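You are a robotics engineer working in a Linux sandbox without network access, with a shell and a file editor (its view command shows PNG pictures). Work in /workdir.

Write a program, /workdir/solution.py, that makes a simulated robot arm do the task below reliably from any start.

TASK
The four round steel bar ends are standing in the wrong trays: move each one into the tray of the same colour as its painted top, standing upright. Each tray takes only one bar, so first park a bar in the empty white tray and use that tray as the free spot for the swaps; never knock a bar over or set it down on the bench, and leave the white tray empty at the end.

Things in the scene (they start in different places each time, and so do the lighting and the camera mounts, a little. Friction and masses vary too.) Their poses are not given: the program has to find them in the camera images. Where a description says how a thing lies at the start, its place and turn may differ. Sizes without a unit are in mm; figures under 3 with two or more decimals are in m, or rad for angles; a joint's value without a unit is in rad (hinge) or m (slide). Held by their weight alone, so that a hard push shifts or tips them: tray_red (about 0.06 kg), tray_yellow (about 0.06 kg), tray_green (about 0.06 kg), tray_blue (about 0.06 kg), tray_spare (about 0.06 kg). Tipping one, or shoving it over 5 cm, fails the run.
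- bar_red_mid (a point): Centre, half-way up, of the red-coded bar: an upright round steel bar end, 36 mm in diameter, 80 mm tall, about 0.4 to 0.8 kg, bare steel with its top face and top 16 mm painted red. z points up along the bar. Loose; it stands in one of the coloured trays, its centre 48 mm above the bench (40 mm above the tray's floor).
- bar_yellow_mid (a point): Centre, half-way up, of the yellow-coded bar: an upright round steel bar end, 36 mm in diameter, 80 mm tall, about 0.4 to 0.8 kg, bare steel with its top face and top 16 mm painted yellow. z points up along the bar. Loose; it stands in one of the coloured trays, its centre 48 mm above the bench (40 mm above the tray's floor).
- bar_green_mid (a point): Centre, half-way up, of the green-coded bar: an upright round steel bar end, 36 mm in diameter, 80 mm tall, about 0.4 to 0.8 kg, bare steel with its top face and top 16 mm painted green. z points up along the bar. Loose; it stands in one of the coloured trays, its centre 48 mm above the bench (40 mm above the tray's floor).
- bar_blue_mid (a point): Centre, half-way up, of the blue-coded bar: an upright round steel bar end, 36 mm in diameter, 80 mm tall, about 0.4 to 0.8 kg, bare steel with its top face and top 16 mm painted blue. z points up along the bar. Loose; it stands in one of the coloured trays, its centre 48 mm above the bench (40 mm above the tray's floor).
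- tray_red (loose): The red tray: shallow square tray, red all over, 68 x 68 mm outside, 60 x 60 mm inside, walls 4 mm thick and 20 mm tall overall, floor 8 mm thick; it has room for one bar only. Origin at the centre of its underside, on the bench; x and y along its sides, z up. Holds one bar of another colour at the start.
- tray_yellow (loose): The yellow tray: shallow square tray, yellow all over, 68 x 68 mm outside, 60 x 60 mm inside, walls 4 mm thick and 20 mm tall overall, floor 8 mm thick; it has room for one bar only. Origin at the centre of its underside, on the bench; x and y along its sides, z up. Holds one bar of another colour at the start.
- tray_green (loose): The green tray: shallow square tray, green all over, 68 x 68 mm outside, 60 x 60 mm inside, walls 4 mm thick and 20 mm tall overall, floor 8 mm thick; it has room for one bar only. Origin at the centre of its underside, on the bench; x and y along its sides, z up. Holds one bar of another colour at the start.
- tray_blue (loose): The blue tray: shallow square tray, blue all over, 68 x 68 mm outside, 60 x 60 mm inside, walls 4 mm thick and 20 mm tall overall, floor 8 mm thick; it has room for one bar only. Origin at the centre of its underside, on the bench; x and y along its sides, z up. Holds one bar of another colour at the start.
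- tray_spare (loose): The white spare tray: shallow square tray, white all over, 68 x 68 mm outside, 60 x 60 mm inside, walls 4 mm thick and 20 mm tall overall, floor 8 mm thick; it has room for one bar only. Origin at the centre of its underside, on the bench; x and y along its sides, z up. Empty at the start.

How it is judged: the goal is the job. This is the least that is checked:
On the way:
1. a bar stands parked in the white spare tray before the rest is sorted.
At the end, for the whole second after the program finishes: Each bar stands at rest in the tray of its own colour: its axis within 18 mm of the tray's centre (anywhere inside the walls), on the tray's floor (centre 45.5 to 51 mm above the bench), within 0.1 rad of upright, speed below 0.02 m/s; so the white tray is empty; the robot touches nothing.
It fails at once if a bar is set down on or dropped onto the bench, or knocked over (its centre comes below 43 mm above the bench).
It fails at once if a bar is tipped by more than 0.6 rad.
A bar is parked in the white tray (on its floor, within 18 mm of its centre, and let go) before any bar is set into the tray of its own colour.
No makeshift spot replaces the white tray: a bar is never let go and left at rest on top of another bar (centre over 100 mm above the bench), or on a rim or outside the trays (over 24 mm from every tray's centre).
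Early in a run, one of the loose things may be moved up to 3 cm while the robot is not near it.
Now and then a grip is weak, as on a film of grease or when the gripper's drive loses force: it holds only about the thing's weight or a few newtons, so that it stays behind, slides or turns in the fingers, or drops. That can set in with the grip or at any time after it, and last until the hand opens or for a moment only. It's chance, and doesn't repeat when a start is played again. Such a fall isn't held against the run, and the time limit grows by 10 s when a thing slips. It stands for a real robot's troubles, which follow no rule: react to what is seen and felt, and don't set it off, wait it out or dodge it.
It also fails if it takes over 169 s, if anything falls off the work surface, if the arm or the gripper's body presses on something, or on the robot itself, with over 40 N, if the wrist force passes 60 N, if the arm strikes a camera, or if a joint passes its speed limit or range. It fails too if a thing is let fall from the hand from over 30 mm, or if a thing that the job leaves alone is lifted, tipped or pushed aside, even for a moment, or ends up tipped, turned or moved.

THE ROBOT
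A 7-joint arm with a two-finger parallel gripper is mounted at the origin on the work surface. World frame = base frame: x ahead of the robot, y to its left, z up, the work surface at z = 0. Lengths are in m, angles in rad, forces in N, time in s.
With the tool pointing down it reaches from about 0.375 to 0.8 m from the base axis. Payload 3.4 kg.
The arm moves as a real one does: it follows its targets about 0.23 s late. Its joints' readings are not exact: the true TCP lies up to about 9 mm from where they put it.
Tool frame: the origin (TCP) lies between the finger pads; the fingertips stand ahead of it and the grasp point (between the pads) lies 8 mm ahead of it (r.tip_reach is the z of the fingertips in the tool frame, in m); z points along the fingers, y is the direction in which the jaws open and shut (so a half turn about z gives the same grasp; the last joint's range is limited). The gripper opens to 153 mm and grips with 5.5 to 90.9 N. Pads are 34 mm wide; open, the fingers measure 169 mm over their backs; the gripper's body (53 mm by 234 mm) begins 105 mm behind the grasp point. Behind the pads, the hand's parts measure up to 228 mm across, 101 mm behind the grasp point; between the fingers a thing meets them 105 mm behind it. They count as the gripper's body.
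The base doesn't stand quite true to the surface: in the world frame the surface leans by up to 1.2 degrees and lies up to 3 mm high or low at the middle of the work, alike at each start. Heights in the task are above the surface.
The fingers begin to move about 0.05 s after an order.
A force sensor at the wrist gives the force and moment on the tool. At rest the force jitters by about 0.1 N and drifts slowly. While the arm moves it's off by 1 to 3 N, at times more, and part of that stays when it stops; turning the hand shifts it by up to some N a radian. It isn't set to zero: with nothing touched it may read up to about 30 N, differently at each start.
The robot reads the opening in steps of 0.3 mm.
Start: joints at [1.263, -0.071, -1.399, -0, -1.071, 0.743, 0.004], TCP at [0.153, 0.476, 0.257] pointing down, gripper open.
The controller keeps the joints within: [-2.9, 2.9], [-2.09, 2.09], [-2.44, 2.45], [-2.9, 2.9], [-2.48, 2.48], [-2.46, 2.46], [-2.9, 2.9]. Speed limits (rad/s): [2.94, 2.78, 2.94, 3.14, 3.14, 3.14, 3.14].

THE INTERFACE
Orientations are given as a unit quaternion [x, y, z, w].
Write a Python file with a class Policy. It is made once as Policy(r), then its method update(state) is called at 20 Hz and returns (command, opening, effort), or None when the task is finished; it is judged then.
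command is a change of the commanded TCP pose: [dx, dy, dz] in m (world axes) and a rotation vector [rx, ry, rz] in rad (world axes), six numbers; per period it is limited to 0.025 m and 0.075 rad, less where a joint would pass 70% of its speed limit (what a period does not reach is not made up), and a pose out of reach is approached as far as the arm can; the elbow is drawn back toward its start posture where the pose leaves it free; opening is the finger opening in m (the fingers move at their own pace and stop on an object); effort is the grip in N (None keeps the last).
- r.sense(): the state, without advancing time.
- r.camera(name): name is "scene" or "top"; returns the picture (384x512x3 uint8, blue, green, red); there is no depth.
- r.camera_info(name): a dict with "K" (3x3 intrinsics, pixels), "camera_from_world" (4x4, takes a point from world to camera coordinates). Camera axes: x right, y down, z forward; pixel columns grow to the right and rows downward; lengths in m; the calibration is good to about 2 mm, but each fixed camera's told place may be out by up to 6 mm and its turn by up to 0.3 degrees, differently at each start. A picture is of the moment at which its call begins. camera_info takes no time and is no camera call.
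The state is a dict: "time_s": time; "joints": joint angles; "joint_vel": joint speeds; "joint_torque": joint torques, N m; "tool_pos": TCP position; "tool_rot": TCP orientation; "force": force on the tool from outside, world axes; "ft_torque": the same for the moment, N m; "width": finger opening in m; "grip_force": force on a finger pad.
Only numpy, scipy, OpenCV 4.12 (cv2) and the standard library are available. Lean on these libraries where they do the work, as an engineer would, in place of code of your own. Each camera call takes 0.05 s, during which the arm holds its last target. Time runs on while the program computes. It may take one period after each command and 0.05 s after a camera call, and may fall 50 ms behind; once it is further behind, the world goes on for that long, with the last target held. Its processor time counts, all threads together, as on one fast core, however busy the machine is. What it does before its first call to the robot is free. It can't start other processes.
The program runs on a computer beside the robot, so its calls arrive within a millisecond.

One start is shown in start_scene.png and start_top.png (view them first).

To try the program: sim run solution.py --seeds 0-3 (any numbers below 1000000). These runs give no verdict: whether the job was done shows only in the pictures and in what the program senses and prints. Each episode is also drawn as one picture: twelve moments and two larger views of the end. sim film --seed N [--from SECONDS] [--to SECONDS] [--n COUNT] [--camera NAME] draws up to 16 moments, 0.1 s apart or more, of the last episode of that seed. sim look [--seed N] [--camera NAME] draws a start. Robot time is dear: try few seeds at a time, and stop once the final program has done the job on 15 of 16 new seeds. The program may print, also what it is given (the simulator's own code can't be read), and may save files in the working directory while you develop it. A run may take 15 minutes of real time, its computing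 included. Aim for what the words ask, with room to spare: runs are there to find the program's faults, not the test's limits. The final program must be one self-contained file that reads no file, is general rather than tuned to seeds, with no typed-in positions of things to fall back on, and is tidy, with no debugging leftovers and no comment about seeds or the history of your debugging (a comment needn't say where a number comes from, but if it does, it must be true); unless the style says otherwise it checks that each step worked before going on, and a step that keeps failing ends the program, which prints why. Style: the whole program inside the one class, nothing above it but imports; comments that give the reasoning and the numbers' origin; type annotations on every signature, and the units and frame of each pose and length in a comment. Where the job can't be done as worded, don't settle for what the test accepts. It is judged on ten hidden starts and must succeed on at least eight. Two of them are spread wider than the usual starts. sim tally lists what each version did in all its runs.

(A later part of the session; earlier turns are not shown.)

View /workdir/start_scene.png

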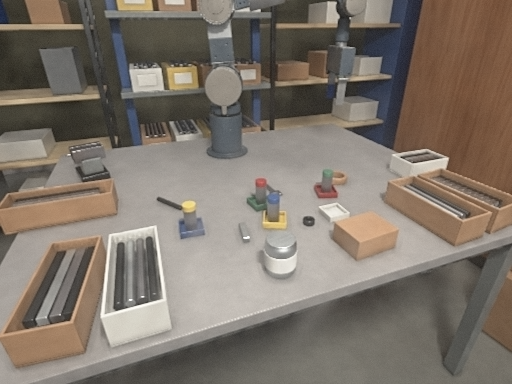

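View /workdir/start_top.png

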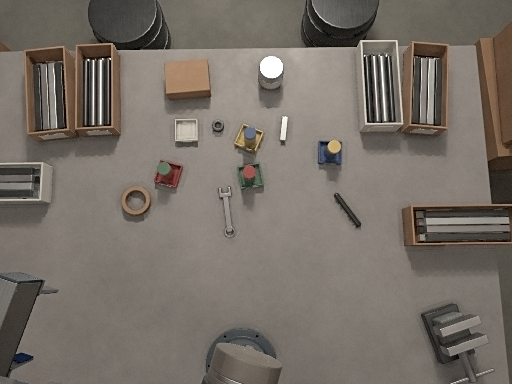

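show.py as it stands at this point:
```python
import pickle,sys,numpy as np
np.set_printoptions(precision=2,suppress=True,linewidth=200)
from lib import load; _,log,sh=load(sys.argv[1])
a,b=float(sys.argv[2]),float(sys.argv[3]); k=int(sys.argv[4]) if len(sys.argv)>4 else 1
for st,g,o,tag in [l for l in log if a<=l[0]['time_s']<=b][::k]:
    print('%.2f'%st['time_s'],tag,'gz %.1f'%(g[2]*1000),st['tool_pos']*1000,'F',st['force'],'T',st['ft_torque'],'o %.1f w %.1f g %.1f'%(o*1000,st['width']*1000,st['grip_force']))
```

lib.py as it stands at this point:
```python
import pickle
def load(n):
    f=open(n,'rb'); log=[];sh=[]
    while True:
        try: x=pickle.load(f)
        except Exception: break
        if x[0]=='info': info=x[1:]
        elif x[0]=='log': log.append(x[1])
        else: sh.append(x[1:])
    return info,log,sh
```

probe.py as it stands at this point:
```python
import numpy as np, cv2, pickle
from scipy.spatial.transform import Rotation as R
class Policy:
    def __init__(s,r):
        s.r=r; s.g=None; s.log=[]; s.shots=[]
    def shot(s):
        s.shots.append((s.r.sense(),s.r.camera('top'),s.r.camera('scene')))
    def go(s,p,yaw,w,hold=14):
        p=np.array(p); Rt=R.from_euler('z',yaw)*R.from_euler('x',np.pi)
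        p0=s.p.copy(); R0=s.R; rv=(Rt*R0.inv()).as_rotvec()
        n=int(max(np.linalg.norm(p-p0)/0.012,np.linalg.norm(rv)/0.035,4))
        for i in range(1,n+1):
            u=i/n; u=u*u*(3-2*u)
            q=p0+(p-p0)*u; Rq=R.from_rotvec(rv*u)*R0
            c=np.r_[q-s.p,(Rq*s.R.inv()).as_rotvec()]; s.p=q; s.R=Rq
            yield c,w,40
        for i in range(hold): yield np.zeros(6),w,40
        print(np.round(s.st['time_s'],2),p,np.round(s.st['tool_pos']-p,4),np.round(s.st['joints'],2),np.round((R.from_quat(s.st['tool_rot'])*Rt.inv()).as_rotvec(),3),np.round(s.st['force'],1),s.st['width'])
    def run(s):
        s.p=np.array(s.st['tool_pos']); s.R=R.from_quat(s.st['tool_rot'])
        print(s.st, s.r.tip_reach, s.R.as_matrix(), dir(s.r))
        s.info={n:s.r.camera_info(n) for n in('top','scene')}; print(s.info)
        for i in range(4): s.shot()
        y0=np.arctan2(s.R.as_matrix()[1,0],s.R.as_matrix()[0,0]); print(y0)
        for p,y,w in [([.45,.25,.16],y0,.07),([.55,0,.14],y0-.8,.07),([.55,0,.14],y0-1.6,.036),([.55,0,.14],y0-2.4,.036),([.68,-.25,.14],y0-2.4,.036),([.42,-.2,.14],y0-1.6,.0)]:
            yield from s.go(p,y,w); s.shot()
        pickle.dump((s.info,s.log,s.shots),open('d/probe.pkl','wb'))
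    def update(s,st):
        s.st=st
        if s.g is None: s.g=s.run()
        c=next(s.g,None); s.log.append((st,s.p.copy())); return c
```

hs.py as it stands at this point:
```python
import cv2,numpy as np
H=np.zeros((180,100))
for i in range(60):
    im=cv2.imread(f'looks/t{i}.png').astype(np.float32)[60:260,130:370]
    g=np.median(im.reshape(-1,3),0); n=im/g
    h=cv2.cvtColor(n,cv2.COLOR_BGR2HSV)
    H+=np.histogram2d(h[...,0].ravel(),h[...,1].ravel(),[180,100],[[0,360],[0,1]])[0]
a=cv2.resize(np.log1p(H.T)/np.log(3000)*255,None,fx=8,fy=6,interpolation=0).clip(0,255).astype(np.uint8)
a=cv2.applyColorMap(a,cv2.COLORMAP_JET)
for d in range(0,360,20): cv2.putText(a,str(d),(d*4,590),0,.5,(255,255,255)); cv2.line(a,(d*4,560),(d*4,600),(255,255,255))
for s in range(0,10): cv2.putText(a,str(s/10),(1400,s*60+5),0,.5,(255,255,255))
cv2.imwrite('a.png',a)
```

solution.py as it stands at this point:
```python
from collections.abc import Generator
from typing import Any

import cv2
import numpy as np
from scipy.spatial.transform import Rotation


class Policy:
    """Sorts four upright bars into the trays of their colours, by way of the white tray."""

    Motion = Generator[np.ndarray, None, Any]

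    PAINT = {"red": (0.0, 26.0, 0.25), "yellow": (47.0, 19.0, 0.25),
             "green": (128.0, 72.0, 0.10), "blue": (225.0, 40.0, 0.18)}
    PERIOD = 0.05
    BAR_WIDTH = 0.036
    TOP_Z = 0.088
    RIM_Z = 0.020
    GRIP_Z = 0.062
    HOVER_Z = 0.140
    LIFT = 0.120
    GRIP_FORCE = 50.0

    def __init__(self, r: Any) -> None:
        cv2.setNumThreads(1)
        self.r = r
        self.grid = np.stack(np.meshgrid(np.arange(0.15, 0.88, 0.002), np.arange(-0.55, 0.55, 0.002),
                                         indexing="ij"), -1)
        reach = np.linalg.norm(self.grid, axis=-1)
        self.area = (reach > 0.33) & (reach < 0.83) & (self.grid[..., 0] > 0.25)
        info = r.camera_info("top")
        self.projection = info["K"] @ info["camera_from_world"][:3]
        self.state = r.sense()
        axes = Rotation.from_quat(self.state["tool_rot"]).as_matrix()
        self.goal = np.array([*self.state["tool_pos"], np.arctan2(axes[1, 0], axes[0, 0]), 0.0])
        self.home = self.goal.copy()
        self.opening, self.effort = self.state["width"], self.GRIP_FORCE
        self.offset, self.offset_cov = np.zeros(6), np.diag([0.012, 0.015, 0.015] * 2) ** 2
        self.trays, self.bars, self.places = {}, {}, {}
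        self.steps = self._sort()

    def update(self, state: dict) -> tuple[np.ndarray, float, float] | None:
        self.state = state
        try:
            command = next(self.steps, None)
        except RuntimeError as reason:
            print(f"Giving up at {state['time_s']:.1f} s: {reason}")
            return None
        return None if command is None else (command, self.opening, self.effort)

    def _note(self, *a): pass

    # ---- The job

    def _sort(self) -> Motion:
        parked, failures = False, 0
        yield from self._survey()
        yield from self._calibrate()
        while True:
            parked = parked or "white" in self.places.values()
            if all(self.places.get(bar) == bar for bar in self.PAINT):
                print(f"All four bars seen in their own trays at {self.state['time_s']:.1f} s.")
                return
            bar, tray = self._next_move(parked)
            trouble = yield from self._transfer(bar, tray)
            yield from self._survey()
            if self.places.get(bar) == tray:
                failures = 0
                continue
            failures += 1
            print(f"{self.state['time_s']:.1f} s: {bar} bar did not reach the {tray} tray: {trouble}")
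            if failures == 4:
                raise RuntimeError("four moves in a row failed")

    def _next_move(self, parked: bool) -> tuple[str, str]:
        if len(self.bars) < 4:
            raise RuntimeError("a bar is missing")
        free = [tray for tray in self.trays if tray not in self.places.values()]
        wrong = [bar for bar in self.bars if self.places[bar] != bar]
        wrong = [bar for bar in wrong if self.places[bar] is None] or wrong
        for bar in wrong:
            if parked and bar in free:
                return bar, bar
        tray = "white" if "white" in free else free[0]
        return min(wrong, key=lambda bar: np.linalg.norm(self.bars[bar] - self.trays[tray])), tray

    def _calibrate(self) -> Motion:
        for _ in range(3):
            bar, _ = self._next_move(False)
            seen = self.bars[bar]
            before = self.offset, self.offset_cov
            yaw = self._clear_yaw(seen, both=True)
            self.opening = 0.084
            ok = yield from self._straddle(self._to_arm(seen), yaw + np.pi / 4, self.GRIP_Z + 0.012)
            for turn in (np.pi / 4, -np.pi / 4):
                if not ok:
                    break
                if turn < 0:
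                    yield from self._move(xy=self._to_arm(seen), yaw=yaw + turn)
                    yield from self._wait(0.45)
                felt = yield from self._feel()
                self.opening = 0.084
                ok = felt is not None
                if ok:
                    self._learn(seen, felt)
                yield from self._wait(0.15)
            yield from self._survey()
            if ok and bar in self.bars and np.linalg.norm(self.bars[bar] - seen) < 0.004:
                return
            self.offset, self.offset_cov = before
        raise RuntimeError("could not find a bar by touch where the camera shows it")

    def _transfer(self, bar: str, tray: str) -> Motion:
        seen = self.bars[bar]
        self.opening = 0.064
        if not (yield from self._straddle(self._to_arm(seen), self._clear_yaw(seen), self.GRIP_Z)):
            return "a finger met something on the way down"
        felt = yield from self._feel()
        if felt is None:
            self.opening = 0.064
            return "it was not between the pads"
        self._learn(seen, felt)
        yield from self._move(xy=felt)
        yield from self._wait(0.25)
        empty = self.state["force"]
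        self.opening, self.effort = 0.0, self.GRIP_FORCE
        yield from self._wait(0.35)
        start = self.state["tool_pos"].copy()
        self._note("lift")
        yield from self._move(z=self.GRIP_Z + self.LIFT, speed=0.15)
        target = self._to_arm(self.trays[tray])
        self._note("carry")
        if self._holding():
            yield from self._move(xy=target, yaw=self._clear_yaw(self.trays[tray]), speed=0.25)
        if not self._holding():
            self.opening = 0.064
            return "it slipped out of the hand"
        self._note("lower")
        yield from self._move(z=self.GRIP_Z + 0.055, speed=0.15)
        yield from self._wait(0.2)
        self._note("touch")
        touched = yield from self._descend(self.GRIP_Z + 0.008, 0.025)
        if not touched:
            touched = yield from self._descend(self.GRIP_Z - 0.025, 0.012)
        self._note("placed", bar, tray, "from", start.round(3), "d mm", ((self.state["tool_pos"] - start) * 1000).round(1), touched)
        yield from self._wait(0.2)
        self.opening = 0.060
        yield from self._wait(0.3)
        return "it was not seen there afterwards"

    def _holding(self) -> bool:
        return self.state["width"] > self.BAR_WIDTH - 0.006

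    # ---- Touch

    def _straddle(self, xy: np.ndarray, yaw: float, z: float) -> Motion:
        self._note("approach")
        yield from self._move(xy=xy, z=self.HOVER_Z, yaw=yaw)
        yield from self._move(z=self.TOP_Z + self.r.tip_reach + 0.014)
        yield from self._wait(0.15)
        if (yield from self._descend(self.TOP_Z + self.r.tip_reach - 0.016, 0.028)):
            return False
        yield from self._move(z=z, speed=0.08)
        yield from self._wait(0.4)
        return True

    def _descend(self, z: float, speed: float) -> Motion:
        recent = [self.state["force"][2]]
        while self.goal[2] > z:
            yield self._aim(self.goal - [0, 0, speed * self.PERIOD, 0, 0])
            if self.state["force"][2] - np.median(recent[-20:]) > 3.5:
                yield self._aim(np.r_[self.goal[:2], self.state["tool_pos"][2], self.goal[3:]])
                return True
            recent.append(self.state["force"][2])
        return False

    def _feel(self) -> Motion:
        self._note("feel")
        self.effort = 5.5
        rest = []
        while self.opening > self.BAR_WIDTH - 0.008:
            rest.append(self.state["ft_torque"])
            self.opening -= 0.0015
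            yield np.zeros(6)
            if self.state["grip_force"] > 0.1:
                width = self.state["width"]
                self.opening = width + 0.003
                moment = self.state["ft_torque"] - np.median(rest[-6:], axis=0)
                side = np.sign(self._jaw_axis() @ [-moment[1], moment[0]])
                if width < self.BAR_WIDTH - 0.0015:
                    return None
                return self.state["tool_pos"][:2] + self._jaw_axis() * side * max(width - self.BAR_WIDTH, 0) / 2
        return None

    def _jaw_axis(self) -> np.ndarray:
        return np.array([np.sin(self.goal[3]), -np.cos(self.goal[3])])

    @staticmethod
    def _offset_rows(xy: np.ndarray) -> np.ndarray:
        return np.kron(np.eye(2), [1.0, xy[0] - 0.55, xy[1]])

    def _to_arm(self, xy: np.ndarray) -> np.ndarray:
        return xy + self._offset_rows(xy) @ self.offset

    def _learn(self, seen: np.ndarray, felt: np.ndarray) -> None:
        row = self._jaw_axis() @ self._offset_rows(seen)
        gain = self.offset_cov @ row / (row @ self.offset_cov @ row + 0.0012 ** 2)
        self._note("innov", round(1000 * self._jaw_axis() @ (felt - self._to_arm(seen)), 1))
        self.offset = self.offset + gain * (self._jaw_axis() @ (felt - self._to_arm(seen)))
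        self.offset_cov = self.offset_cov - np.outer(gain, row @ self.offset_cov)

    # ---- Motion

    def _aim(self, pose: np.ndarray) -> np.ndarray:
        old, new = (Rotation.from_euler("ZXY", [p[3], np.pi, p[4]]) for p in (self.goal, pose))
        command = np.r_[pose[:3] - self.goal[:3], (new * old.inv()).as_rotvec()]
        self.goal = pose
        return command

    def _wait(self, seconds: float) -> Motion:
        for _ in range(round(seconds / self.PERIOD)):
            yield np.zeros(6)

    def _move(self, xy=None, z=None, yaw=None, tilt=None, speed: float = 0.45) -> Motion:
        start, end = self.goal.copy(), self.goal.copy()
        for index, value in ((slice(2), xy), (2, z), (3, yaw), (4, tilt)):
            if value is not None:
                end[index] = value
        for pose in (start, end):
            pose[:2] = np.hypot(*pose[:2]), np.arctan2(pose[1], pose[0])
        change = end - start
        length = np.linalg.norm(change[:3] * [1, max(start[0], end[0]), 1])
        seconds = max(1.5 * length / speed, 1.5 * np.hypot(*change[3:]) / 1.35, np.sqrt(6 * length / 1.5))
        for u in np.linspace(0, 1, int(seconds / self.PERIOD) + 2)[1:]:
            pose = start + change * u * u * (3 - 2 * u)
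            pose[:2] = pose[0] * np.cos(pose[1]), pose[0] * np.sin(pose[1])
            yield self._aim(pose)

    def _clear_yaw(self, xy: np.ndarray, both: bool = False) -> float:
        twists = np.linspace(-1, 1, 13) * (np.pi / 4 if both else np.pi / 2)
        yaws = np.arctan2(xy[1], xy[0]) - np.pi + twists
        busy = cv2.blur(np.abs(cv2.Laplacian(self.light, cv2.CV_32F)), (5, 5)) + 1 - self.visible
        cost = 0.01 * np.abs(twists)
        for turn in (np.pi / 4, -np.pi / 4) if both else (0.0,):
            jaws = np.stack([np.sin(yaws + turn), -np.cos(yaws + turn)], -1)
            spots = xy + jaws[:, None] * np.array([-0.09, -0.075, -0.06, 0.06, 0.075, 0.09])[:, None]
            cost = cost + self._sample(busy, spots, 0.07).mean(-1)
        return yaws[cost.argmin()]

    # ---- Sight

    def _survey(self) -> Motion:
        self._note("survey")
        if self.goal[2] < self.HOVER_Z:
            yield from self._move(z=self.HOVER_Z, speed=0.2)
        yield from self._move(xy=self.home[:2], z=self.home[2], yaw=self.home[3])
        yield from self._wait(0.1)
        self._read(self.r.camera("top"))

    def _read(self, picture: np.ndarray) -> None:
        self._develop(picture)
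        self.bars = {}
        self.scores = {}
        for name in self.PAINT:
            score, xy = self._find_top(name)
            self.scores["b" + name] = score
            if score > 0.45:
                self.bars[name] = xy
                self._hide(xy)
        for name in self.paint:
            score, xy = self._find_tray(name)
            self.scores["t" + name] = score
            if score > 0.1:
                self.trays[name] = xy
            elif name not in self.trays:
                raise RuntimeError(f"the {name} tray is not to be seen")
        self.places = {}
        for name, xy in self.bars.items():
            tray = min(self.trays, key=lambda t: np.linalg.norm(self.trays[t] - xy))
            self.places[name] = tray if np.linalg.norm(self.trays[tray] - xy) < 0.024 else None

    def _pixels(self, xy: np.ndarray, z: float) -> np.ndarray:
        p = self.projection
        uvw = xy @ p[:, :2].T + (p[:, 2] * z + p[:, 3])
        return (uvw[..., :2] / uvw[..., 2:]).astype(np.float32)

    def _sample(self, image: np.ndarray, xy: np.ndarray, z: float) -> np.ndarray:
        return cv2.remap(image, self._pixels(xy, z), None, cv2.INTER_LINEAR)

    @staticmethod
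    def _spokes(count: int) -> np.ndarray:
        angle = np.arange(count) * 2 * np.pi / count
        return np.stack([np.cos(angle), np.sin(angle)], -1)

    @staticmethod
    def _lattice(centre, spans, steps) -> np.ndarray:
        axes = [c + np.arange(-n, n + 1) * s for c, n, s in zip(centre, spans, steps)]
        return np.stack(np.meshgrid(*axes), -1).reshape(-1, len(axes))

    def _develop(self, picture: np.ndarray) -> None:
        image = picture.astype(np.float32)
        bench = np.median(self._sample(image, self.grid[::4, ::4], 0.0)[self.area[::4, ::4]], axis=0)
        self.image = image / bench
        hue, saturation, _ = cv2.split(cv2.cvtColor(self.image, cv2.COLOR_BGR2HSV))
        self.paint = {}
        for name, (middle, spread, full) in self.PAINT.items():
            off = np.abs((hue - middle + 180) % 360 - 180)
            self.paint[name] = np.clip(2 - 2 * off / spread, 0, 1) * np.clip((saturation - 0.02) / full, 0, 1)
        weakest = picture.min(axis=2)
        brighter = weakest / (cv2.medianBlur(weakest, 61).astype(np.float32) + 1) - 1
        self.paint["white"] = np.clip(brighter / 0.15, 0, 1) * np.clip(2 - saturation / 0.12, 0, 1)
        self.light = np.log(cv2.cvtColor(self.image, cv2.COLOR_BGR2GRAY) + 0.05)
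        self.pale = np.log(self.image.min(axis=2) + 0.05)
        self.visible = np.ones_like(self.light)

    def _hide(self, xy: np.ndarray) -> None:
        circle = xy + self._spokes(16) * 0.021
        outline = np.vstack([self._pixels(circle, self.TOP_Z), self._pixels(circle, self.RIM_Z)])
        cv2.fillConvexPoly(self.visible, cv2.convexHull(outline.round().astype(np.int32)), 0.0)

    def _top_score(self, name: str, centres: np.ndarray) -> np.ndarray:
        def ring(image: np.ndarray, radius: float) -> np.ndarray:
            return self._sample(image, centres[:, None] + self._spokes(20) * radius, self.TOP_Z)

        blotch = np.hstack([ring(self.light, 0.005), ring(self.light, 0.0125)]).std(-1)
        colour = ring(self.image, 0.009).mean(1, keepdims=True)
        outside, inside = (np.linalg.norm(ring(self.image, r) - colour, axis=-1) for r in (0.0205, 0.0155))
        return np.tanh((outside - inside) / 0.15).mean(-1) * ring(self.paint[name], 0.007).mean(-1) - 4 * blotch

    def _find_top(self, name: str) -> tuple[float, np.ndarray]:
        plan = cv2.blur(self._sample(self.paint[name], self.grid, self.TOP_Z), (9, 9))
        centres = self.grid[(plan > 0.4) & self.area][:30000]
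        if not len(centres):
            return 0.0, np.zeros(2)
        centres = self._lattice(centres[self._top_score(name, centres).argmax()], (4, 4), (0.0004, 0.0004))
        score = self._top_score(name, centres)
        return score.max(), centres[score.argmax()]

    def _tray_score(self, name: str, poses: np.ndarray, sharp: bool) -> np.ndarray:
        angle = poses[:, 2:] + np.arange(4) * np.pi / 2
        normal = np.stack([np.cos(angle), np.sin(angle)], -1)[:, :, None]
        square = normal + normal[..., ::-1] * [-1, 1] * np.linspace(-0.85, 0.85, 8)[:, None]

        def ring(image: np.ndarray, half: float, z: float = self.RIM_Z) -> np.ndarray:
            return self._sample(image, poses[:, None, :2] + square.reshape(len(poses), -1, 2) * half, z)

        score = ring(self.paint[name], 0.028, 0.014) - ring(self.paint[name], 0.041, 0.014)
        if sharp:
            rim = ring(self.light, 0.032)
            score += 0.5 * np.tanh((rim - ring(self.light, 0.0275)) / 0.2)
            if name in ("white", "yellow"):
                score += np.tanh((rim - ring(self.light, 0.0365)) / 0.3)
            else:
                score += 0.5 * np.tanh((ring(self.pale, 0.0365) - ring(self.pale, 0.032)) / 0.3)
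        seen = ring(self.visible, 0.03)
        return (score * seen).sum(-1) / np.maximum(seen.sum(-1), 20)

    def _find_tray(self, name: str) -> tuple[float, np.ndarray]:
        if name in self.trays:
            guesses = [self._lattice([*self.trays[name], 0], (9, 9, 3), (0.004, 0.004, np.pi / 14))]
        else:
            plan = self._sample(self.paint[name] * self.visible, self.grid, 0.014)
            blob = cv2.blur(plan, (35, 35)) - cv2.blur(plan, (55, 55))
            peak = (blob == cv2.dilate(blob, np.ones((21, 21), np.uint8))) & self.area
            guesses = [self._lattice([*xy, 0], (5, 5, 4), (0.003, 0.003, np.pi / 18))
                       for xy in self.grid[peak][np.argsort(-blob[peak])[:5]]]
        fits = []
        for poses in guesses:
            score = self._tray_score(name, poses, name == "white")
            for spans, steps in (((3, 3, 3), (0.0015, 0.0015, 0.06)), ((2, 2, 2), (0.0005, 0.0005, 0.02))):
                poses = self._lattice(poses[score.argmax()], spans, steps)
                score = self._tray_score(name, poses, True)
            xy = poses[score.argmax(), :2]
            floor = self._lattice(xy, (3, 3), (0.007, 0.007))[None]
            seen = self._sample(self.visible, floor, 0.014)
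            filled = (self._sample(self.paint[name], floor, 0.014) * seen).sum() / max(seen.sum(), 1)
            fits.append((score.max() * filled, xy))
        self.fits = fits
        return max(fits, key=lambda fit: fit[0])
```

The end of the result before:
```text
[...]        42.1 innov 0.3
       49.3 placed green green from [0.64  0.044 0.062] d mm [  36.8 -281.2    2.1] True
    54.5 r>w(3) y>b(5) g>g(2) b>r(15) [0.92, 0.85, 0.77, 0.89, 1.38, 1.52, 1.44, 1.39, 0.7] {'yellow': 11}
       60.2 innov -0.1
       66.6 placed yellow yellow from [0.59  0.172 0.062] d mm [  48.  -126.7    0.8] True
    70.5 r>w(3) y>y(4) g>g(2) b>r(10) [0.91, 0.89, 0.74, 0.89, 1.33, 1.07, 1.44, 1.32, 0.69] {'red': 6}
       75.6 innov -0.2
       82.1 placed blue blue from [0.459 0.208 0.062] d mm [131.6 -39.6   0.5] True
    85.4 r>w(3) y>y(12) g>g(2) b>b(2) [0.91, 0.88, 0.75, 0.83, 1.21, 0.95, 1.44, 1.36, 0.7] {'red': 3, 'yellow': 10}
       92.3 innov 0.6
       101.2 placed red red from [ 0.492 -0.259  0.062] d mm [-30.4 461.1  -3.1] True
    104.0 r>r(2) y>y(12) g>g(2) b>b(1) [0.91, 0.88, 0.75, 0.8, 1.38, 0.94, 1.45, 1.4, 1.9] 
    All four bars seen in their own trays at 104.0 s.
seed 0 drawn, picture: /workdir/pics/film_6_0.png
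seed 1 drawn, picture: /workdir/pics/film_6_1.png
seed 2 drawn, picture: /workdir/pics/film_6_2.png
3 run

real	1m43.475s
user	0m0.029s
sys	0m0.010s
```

```bash
cd /workdir; python3 show.py d/run_313554.pkl 92.3 94.6 1| cut -c1-130; cat > crops.py <<'E'
import sys,cv2,numpy as np,importlib
from lib import load
from solution import Policy
class R:
    tip_reach=.019
    def __init__(s,i): s.i=i
    def camera_info(s,n): return s.i
    def sense(s): return dict(tool_rot=[1,0,0,0],tool_pos=np.array([.15,.47,.25]),width=.1)
if __name__=='__main__':
  rows=[]
  for f in sys.argv[1:]:
    info,log,sh=load(f); p=Policy(R(info[0]))
    for t,im in sh[1:]:
        p._read(im); row=[]
        for n,xy in p.trays.items():
            g=xy+np.stack(np.meshgrid(np.linspace(.06,-.06,150),np.linspace(.06,-.06,150),indexing='ij'),-1)
            c=cv2.remap(im,p._pixels(g,.02),None,cv2.INTER_CUBIC)
            cv2.circle(c,(75,75),42,(255,0,255),1); row.append(c)
        rows.append(np.hstack(row))
  if len(rows)%2: rows.append(rows[0]*0)
  h=len(rows)//2
  cv2.imwrite('a.png',np.hstack([np.vstack(rows[:h]),np.vstack(rows[h:])]))
E
python3 crops.py d/run_329062.pkl d/run_314865.pkl d/run_313554.pkl
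```

View /workdir/a.png

View /workdir/pics/film_6_1.png

```text
92.31 innov gz 62.0 [ 500.85 -273.54   62.64] F [  6.14   9.87 -20.03] T [ 0.2  -0.24 -0.04] o 40.9 w 36.3 g 0.6
92.36 innov gz 62.0 [ 500.85 -273.5    62.65] F [  6.56  11.   -19.87] T [ 0.47 -0.38 -0.04] o 40.9 w 39.0 g 0.0
92.41 innov gz 62.0 [ 500.87 -273.49   62.65] F [  6.72  11.14 -19.95] T [ 0.48 -0.38 -0.04] o 40.9 w 40.3 g 0.0
92.46 innov gz 62.0 [ 500.81 -273.58   62.63] F [  6.88  10.89 -20.11] T [ 0.48 -0.39 -0.03] o 40.9 w 40.6 g 0.0
92.51 innov gz 62.0 [ 500.75 -273.69   62.64] F [  6.69  11.08 -20.03] T [ 0.47 -0.39 -0.03] o 40.9 w 40.9 g 0.0
92.56 innov gz 62.0 [ 500.66 -273.8    62.61] F [  6.95  11.1  -20.  ] T [ 0.48 -0.39 -0.03] o 40.9 w 40.9 g 0.0
92.61 innov gz 62.0 [ 500.63 -273.9    62.62] F [  6.8   10.91 -19.65] T [ 0.47 -0.38 -0.04] o 0.0 w 40.9 g 0.0
92.66 innov gz 62.0 [ 500.61 -273.93   62.63] F [  6.78  10.95 -19.8 ] T [ 0.47 -0.38 -0.04] o 0.0 w 40.9 g 0.0
92.71 innov gz 62.0 [ 500.61 -273.92   62.62] F [  7.46  12.67 -19.45] T [ 1.59 -0.97  0.01] o 0.0 w 36.0 g 4.2
92.76 innov gz 62.0 [ 500.61 -273.94   62.63] F [  6.75  11.24 -17.92] T [ 0.46 -0.32 -0.04] o 0.0 w 35.2 g 50.0
92.81 innov gz 62.0 [ 500.64 -273.96   62.65] F [  6.61  11.12 -17.81] T [ 0.46 -0.32 -0.04] o 0.0 w 35.2 g 50.0
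92.86 innov gz 62.0 [ 500.62 -273.95   62.64] F [  6.72  11.19 -17.9 ] T [ 0.46 -0.32 -0.04] o 0.0 w 35.2 g 50.0
92.91 innov gz 62.0 [ 500.61 -273.95   62.63] F [  6.35  10.04 -19.43] T [ 0.13 -0.21 -0.04] o 0.0 w 35.2 g 50.0
92.96 lift gz 62.6 [ 500.6  -273.97   62.6 ] F [  6.7   11.31 -19.34] T [ 0.48 -0.34 -0.04] o 0.0 w 35.5 g 22.6
93.01 lift gz 64.4 [ 500.62 -273.95   62.6 ] F [  6.85  11.48 -19.01] T [ 0.5  -0.37 -0.04] o 0.0 w 35.5 g 20.6
93.06 lift gz 67.2 [ 500.64 -273.95   62.61] F [  6.85  11.32 -18.81] T [ 0.5  -0.37 -0.04] o 0.0 w 35.5 g 20.3
93.11 lift gz 70.9 [ 500.6  -273.96   62.58] F [  6.97  11.4  -18.86] T [ 0.5  -0.37 -0.03] o 0.0 w 35.5 g 20.3
93.16 lift gz 75.5 [ 500.6  -273.93   62.59] F [  7.09  11.11 -20.37] T [ 0.45 -0.42 -0.03] o 0.0 w 35.5 g 20.3
93.21 lift gz 80.8 [ 500.43 -273.85   62.92] F [  7.7   10.75 -22.27] T [ 0.39 -0.51 -0.03] o 0.0 w 35.5 g 20.3
93.26 lift gz 86.7 [ 499.84 -273.51   64.04] F [  7.41  11.36 -21.98] T [ 0.43 -0.47 -0.03] o 0.0 w 35.5 g 20.3
93.31 lift gz 93.1 [ 499.26 -273.21   66.25] F [  6.29  10.53 -27.2 ] T [ 0.44 -0.35 -0.03] o 0.0 w 35.2 g 50.0
93.36 lift gz 100.0 [ 498.87 -273.02   69.55] F [  6.18  11.05 -27.32] T [ 0.5  -0.3  -0.05] o 0.0 w 35.2 g 50.0
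93.41 lift gz 107.1 [ 499.02 -273.08   73.97] F [  6.1   10.85 -27.2 ] T [ 0.48 -0.33 -0.04] o 0.0 w 35.2 g 50.0
93.46 lift gz 114.5 [ 499.47 -273.33   79.35] F [  6.81  11.28 -26.93] T [ 0.47 -0.37 -0.04] o 0.0 w 35.2 g 50.0
93.51 lift gz 122.0 [ 500.   -273.61   85.49] F [  6.98  11.21 -27.19] T [ 0.46 -0.37 -0.03] o 0.0 w 35.2 g 50.0
93.56 lift gz 129.5 [ 500.48 -273.88   92.15] F [  6.4   10.52 -26.59] T [ 0.47 -0.38 -0.04] o 0.0 w 35.2 g 50.0
93.61 lift gz 136.9 [ 500.79 -274.06   99.08] F [  6.47  10.61 -26.97] T [ 0.46 -0.37 -0.03] o 0.0 w 35.2 g 50.0
93.66 lift gz 144.0 [ 501.02 -274.18  106.2 ] F [  5.99  11.15 -26.73] T [ 0.46 -0.37 -0.04] o 0.0 w 35.2 g 50.0
93.71 lift gz 150.9 [ 501.14 -274.23  113.4 ] F [  7.12  11.45 -26.33] T [ 0.47 -0.37 -0.04] o 0.0 w 35.2 g 50.0
93.76 lift gz 157.3 [ 501.16 -274.26  120.63] F [  7.36  11.4  -26.18] T [ 0.47 -0.36 -0.03] o 0.0 w 35.2 g 50.0
93.81 lift gz 163.2 [ 501.18 -274.27  127.84] F [  7.41  10.91 -26.47] T [ 0.48 -0.37 -0.03] o 0.0 w 35.2 g 50.0
93.86 lift gz 168.5 [ 501.16 -274.26  134.94] F [  6.73  11.24 -26.35] T [ 0.48 -0.36 -0.03] o 0.0 w 35.2 g 50.0
93.91 lift gz 173.1 [ 501.2  -274.3   141.93] F [  6.68   9.89 -26.34] T [ 0.48 -0.36 -0.04] o 0.0 w 35.2 g 50.0
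93.96 lift gz 176.8 [ 501.22 -274.28  148.63] F [  6.8   10.73 -26.45] T [ 0.47 -0.37 -0.04] o 0.0 w 35.2 g 50.0
94.01 lift gz 179.6 [ 501.25 -274.31  154.98] F [  6.14  11.01 -25.53] T [ 0.47 -0.36 -0.03] o 0.0 w 35.2 g 50.0
94.06 lift gz 181.4 [ 501.26 -274.31  160.84] F [  6.21  10.81 -25.17] T [ 0.47 -0.35 -0.03] o 0.0 w 35.2 g 50.0
94.11 lift gz 182.0 [ 501.3  -274.32  166.14] F [  6.49  11.34 -25.3 ] T [ 0.46 -0.36 -0.03] o 0.0 w 35.2 g 50.0
94.16 carry gz 182.0 [ 501.3  -274.31  170.72] F [  6.82  10.85 -25.36] T [ 0.48 -0.36 -0.03] o 0.0 w 35.2 g 50.0
94.21 carry gz 182.0 [ 501.28 -274.3   174.5 ] F [  6.61  11.18 -25.11] T [ 0.48 -0.37 -0.03] o 0.0 w 35.2 g 50.0
94.26 carry gz 182.0 [ 501.24 -274.31  177.39] F [  6.79  11.24 -24.92] T [ 0.48 -0.36 -0.03] o 0.0 w 35.2 g 50.0
94.31 carry gz 182.0 [ 501.26 -274.3   179.35] F [  6.89  11.16 -25.64] T [ 0.48 -0.34 -0.03] o 0.0 w 35.2 g 50.0
94.36 carry gz 182.0 [ 501.52 -274.35  180.69] F [  6.36  11.02 -25.81] T [ 0.45 -0.3  -0.04] o 0.0 w 35.2 g 50.0
94.41 carry gz 182.0 [ 502.55 -274.26  181.44] F [  5.19  11.07 -25.91] T [ 0.5  -0.13 -0.03] o 0.0 w 35.2 g 50.0
94.46 carry gz 182.0 [ 505.55 -274.41  181.83] F [  5.43  10.67 -25.92] T [ 0.49 -0.13 -0.03] o 0.0 w 35.2 g 50.0
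94.51 carry gz 182.0 [ 510.69 -274.76  182.03] F [  4.94  11.17 -25.91] T [ 0.47 -0.18 -0.04] o 0.0 w 35.2 g 50.0
94.56 carry gz 182.0 [ 517.49 -275.19  182.18] F [  5.17  10.8  -26.14] T [ 0.48 -0.21 -0.04] o 0.0 w 35.2 g 50.0
```

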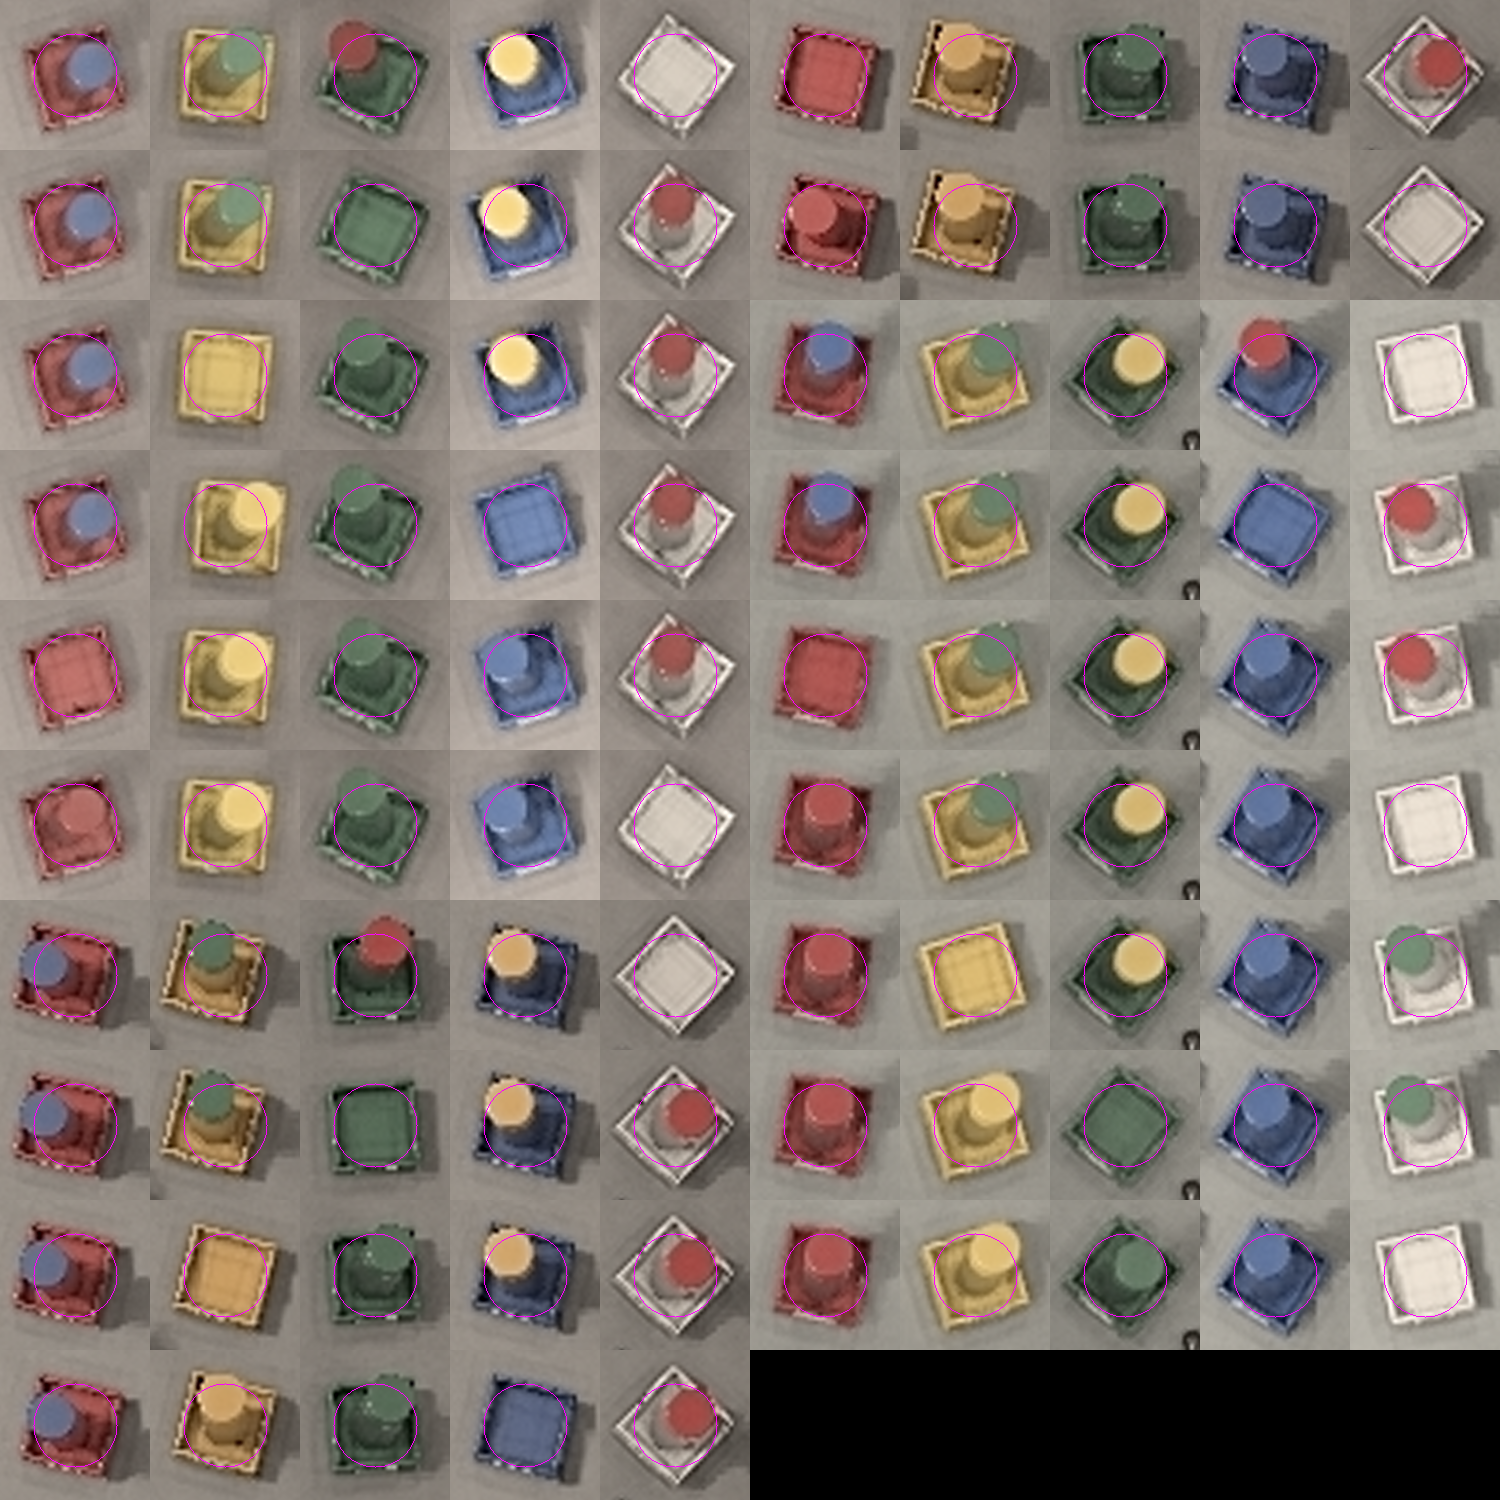

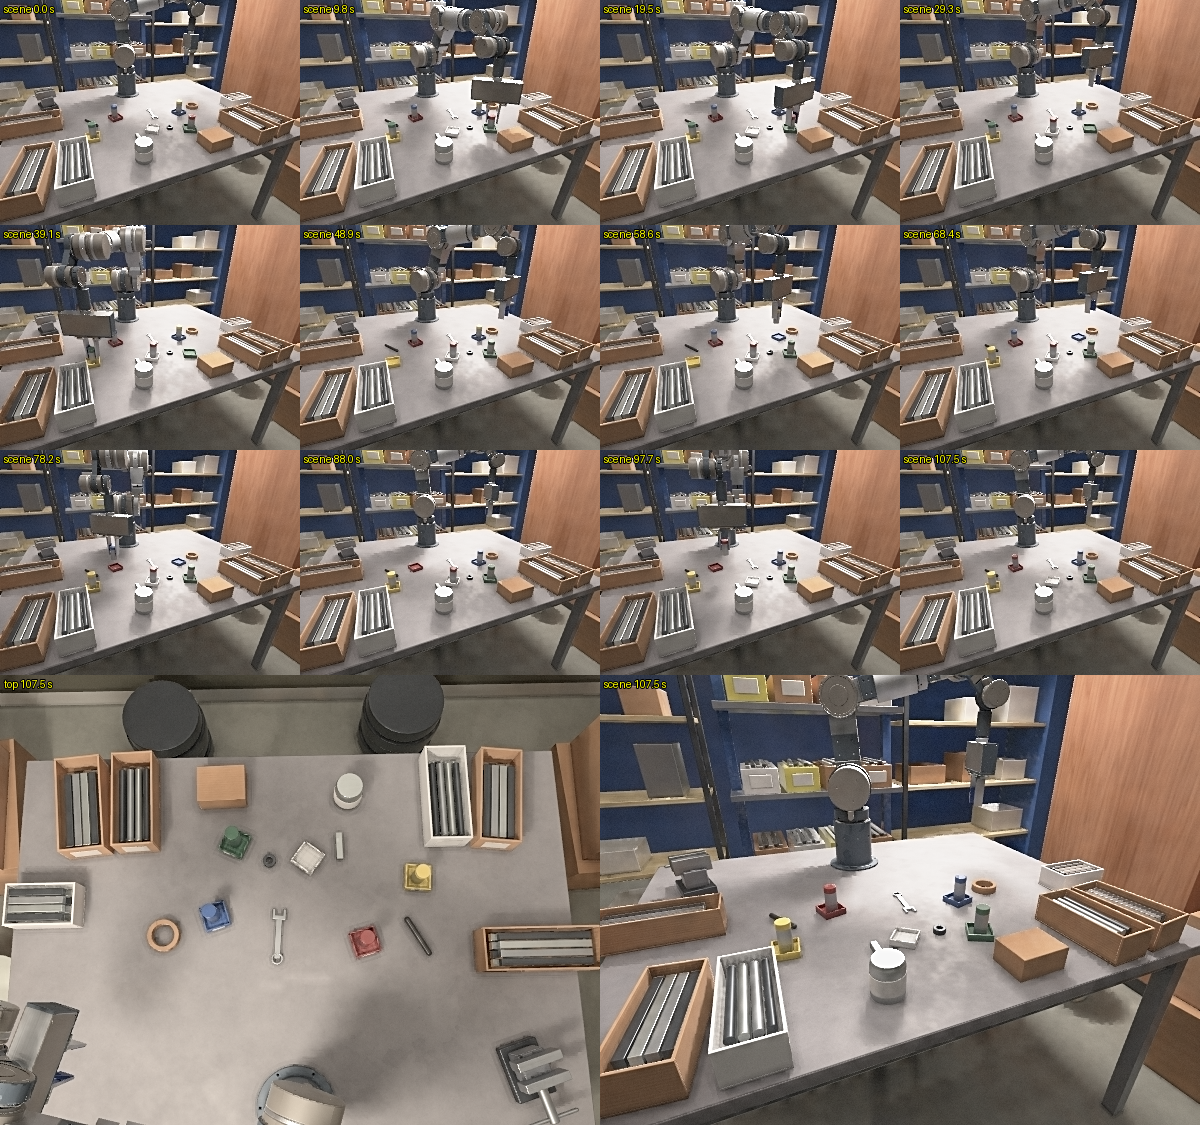

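```bash
cd /workdir; python3 - <<'E'
s=open('solution.py').read()
s=s.replace("for spans, steps in (((3, 3, 3), (0.0015, 0.0015, 0.06)), ((2, 2, 2), (0.0005, 0.0005, 0.02))):","for spans, steps in (((6, 6, 4), (0.002, 0.002, 0.08)), ((2, 2, 2), (0.0006, 0.0006, 0.025))):")
open('solution.py','w').write(s)
E
cat > ev.py <<'E'
import sys,glob,time,cv2,numpy as np
from lib import load
from crops import R
from solution import Policy
E=[];T=[];B=[];B2=[]
for f in sorted(glob.glob('d/run_*')):
    info,log,sh=load(f); p=Policy(R(info[0])); rec=[]
    for t,im in sh:
        t0=time.process_time(); p._read(im); T.append(time.process_time()-t0); rec.append((dict(p.trays),set(p.places.values())))
        for n in p.bars:
            B.append(p.scores['b'+n])
            plan = cv2.blur(p._sample(p.paint[n], p.grid, .088), (9, 9))
            c=p.grid[(plan>.4)&p.area]; c=c[np.linalg.norm(c-p.bars[n],axis=1)>.03]
            if len(c): B2.append(p._top_score(n,c).max())
    for n in p.trays:
        e=[r[0][n] for r in rec[1:] if n not in r[1]]
        if e: E+=[(round(1000*float(np.linalg.norm(r[0][n]-e[-1])),1),n,f[6:12],i) for i,r in enumerate(rec) if i]
print(sorted(E)[::-1][:12],np.median([e[0] for e in E]),'cpu',max(T),np.median(T)); print(np.sort(B)[:5],np.sort(B2)[-8:])
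E
python3 ev.py
cat > ev1.py <<'E'
import pickle,cv2,numpy as np
from crops import R
from solution import Policy
info=pickle.load(open('d/probe.pkl','rb'))[0]['top']; S={}
for i in range(60):
    p=Policy(R(info)); orig=p._find_tray
    def ft(n):
        r=orig(n); o=[g for g in p.fits if np.linalg.norm(g[1]-r[1])>.04]; o=max(o,key=lambda g:g[0]) if o else (0,0)
        S.setdefault(n,[]).append((r[0],o[0])); return r
    p._find_tray=ft
    p._read(cv2.imread(f'looks/t{i}.png'))
    assert sorted(p.places.values())==sorted(p.PAINT) and all(k!=v for k,v in p.places.items()),i
    S.setdefault('off',[]).append((max(np.linalg.norm(p.bars[b]-p.trays[t]) for b,t in p.places.items())*1000,0))
for k,a in S.items():
    a=np.array(a); print(k,'min',a[:,0].min().round(2),a[:,0].argmin(),'max',a[:,0].max().round(2),'2nd max',a[:,1].max().round(2),'ratio',(a[:,1]/a[:,0]).max().round(2),(a[:,1]/a[:,0]).argmax())
E
python3 ev1.py
```

```text
[(9.6, 'red', '314865', 3), (9.6, 'red', '314865', 2), (9.6, 'red', '314865', 1), (7.4, 'green', '314865', 1), (3.4, 'red', '314865', 4), (2.1, 'red', '329062', 3), (2.1, 'red', '329062', 2), (2.1, 'red', '329062', 1), (2.1, 'red', '313554', 5), (2.0, 'red', '313554', 7), (2.0, 'red', '313554', 6), (2.0, 'red', '313554', 4)] 0.6 cpu 0.5914623420000007 0.19965791850000025
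[0.6004348  0.6149221  0.6157901  0.622364   0.62269884] [0.41009814 0.4347325  0.43619177 0.43773696 0.45455807 0.46042645
 0.46611643 0.4939635 ]
red min 1.18 49 max 1.71 2nd max 0.16 ratio 0.1 48
yellow min 0.9 39 max 2.0 2nd max 0.24 ratio 0.15 7
green min 0.58 41 max 1.61 2nd max 0.1 ratio 0.08 53
blue min 0.95 28 max 1.61 2nd max 0.16 ratio 0.17 28
white min 1.32 7 max 2.07 2nd max 1.0 ratio 0.66 4
off min 3.49 52 max 13.58 2nd max 0.0 ratio 0.0 0
```

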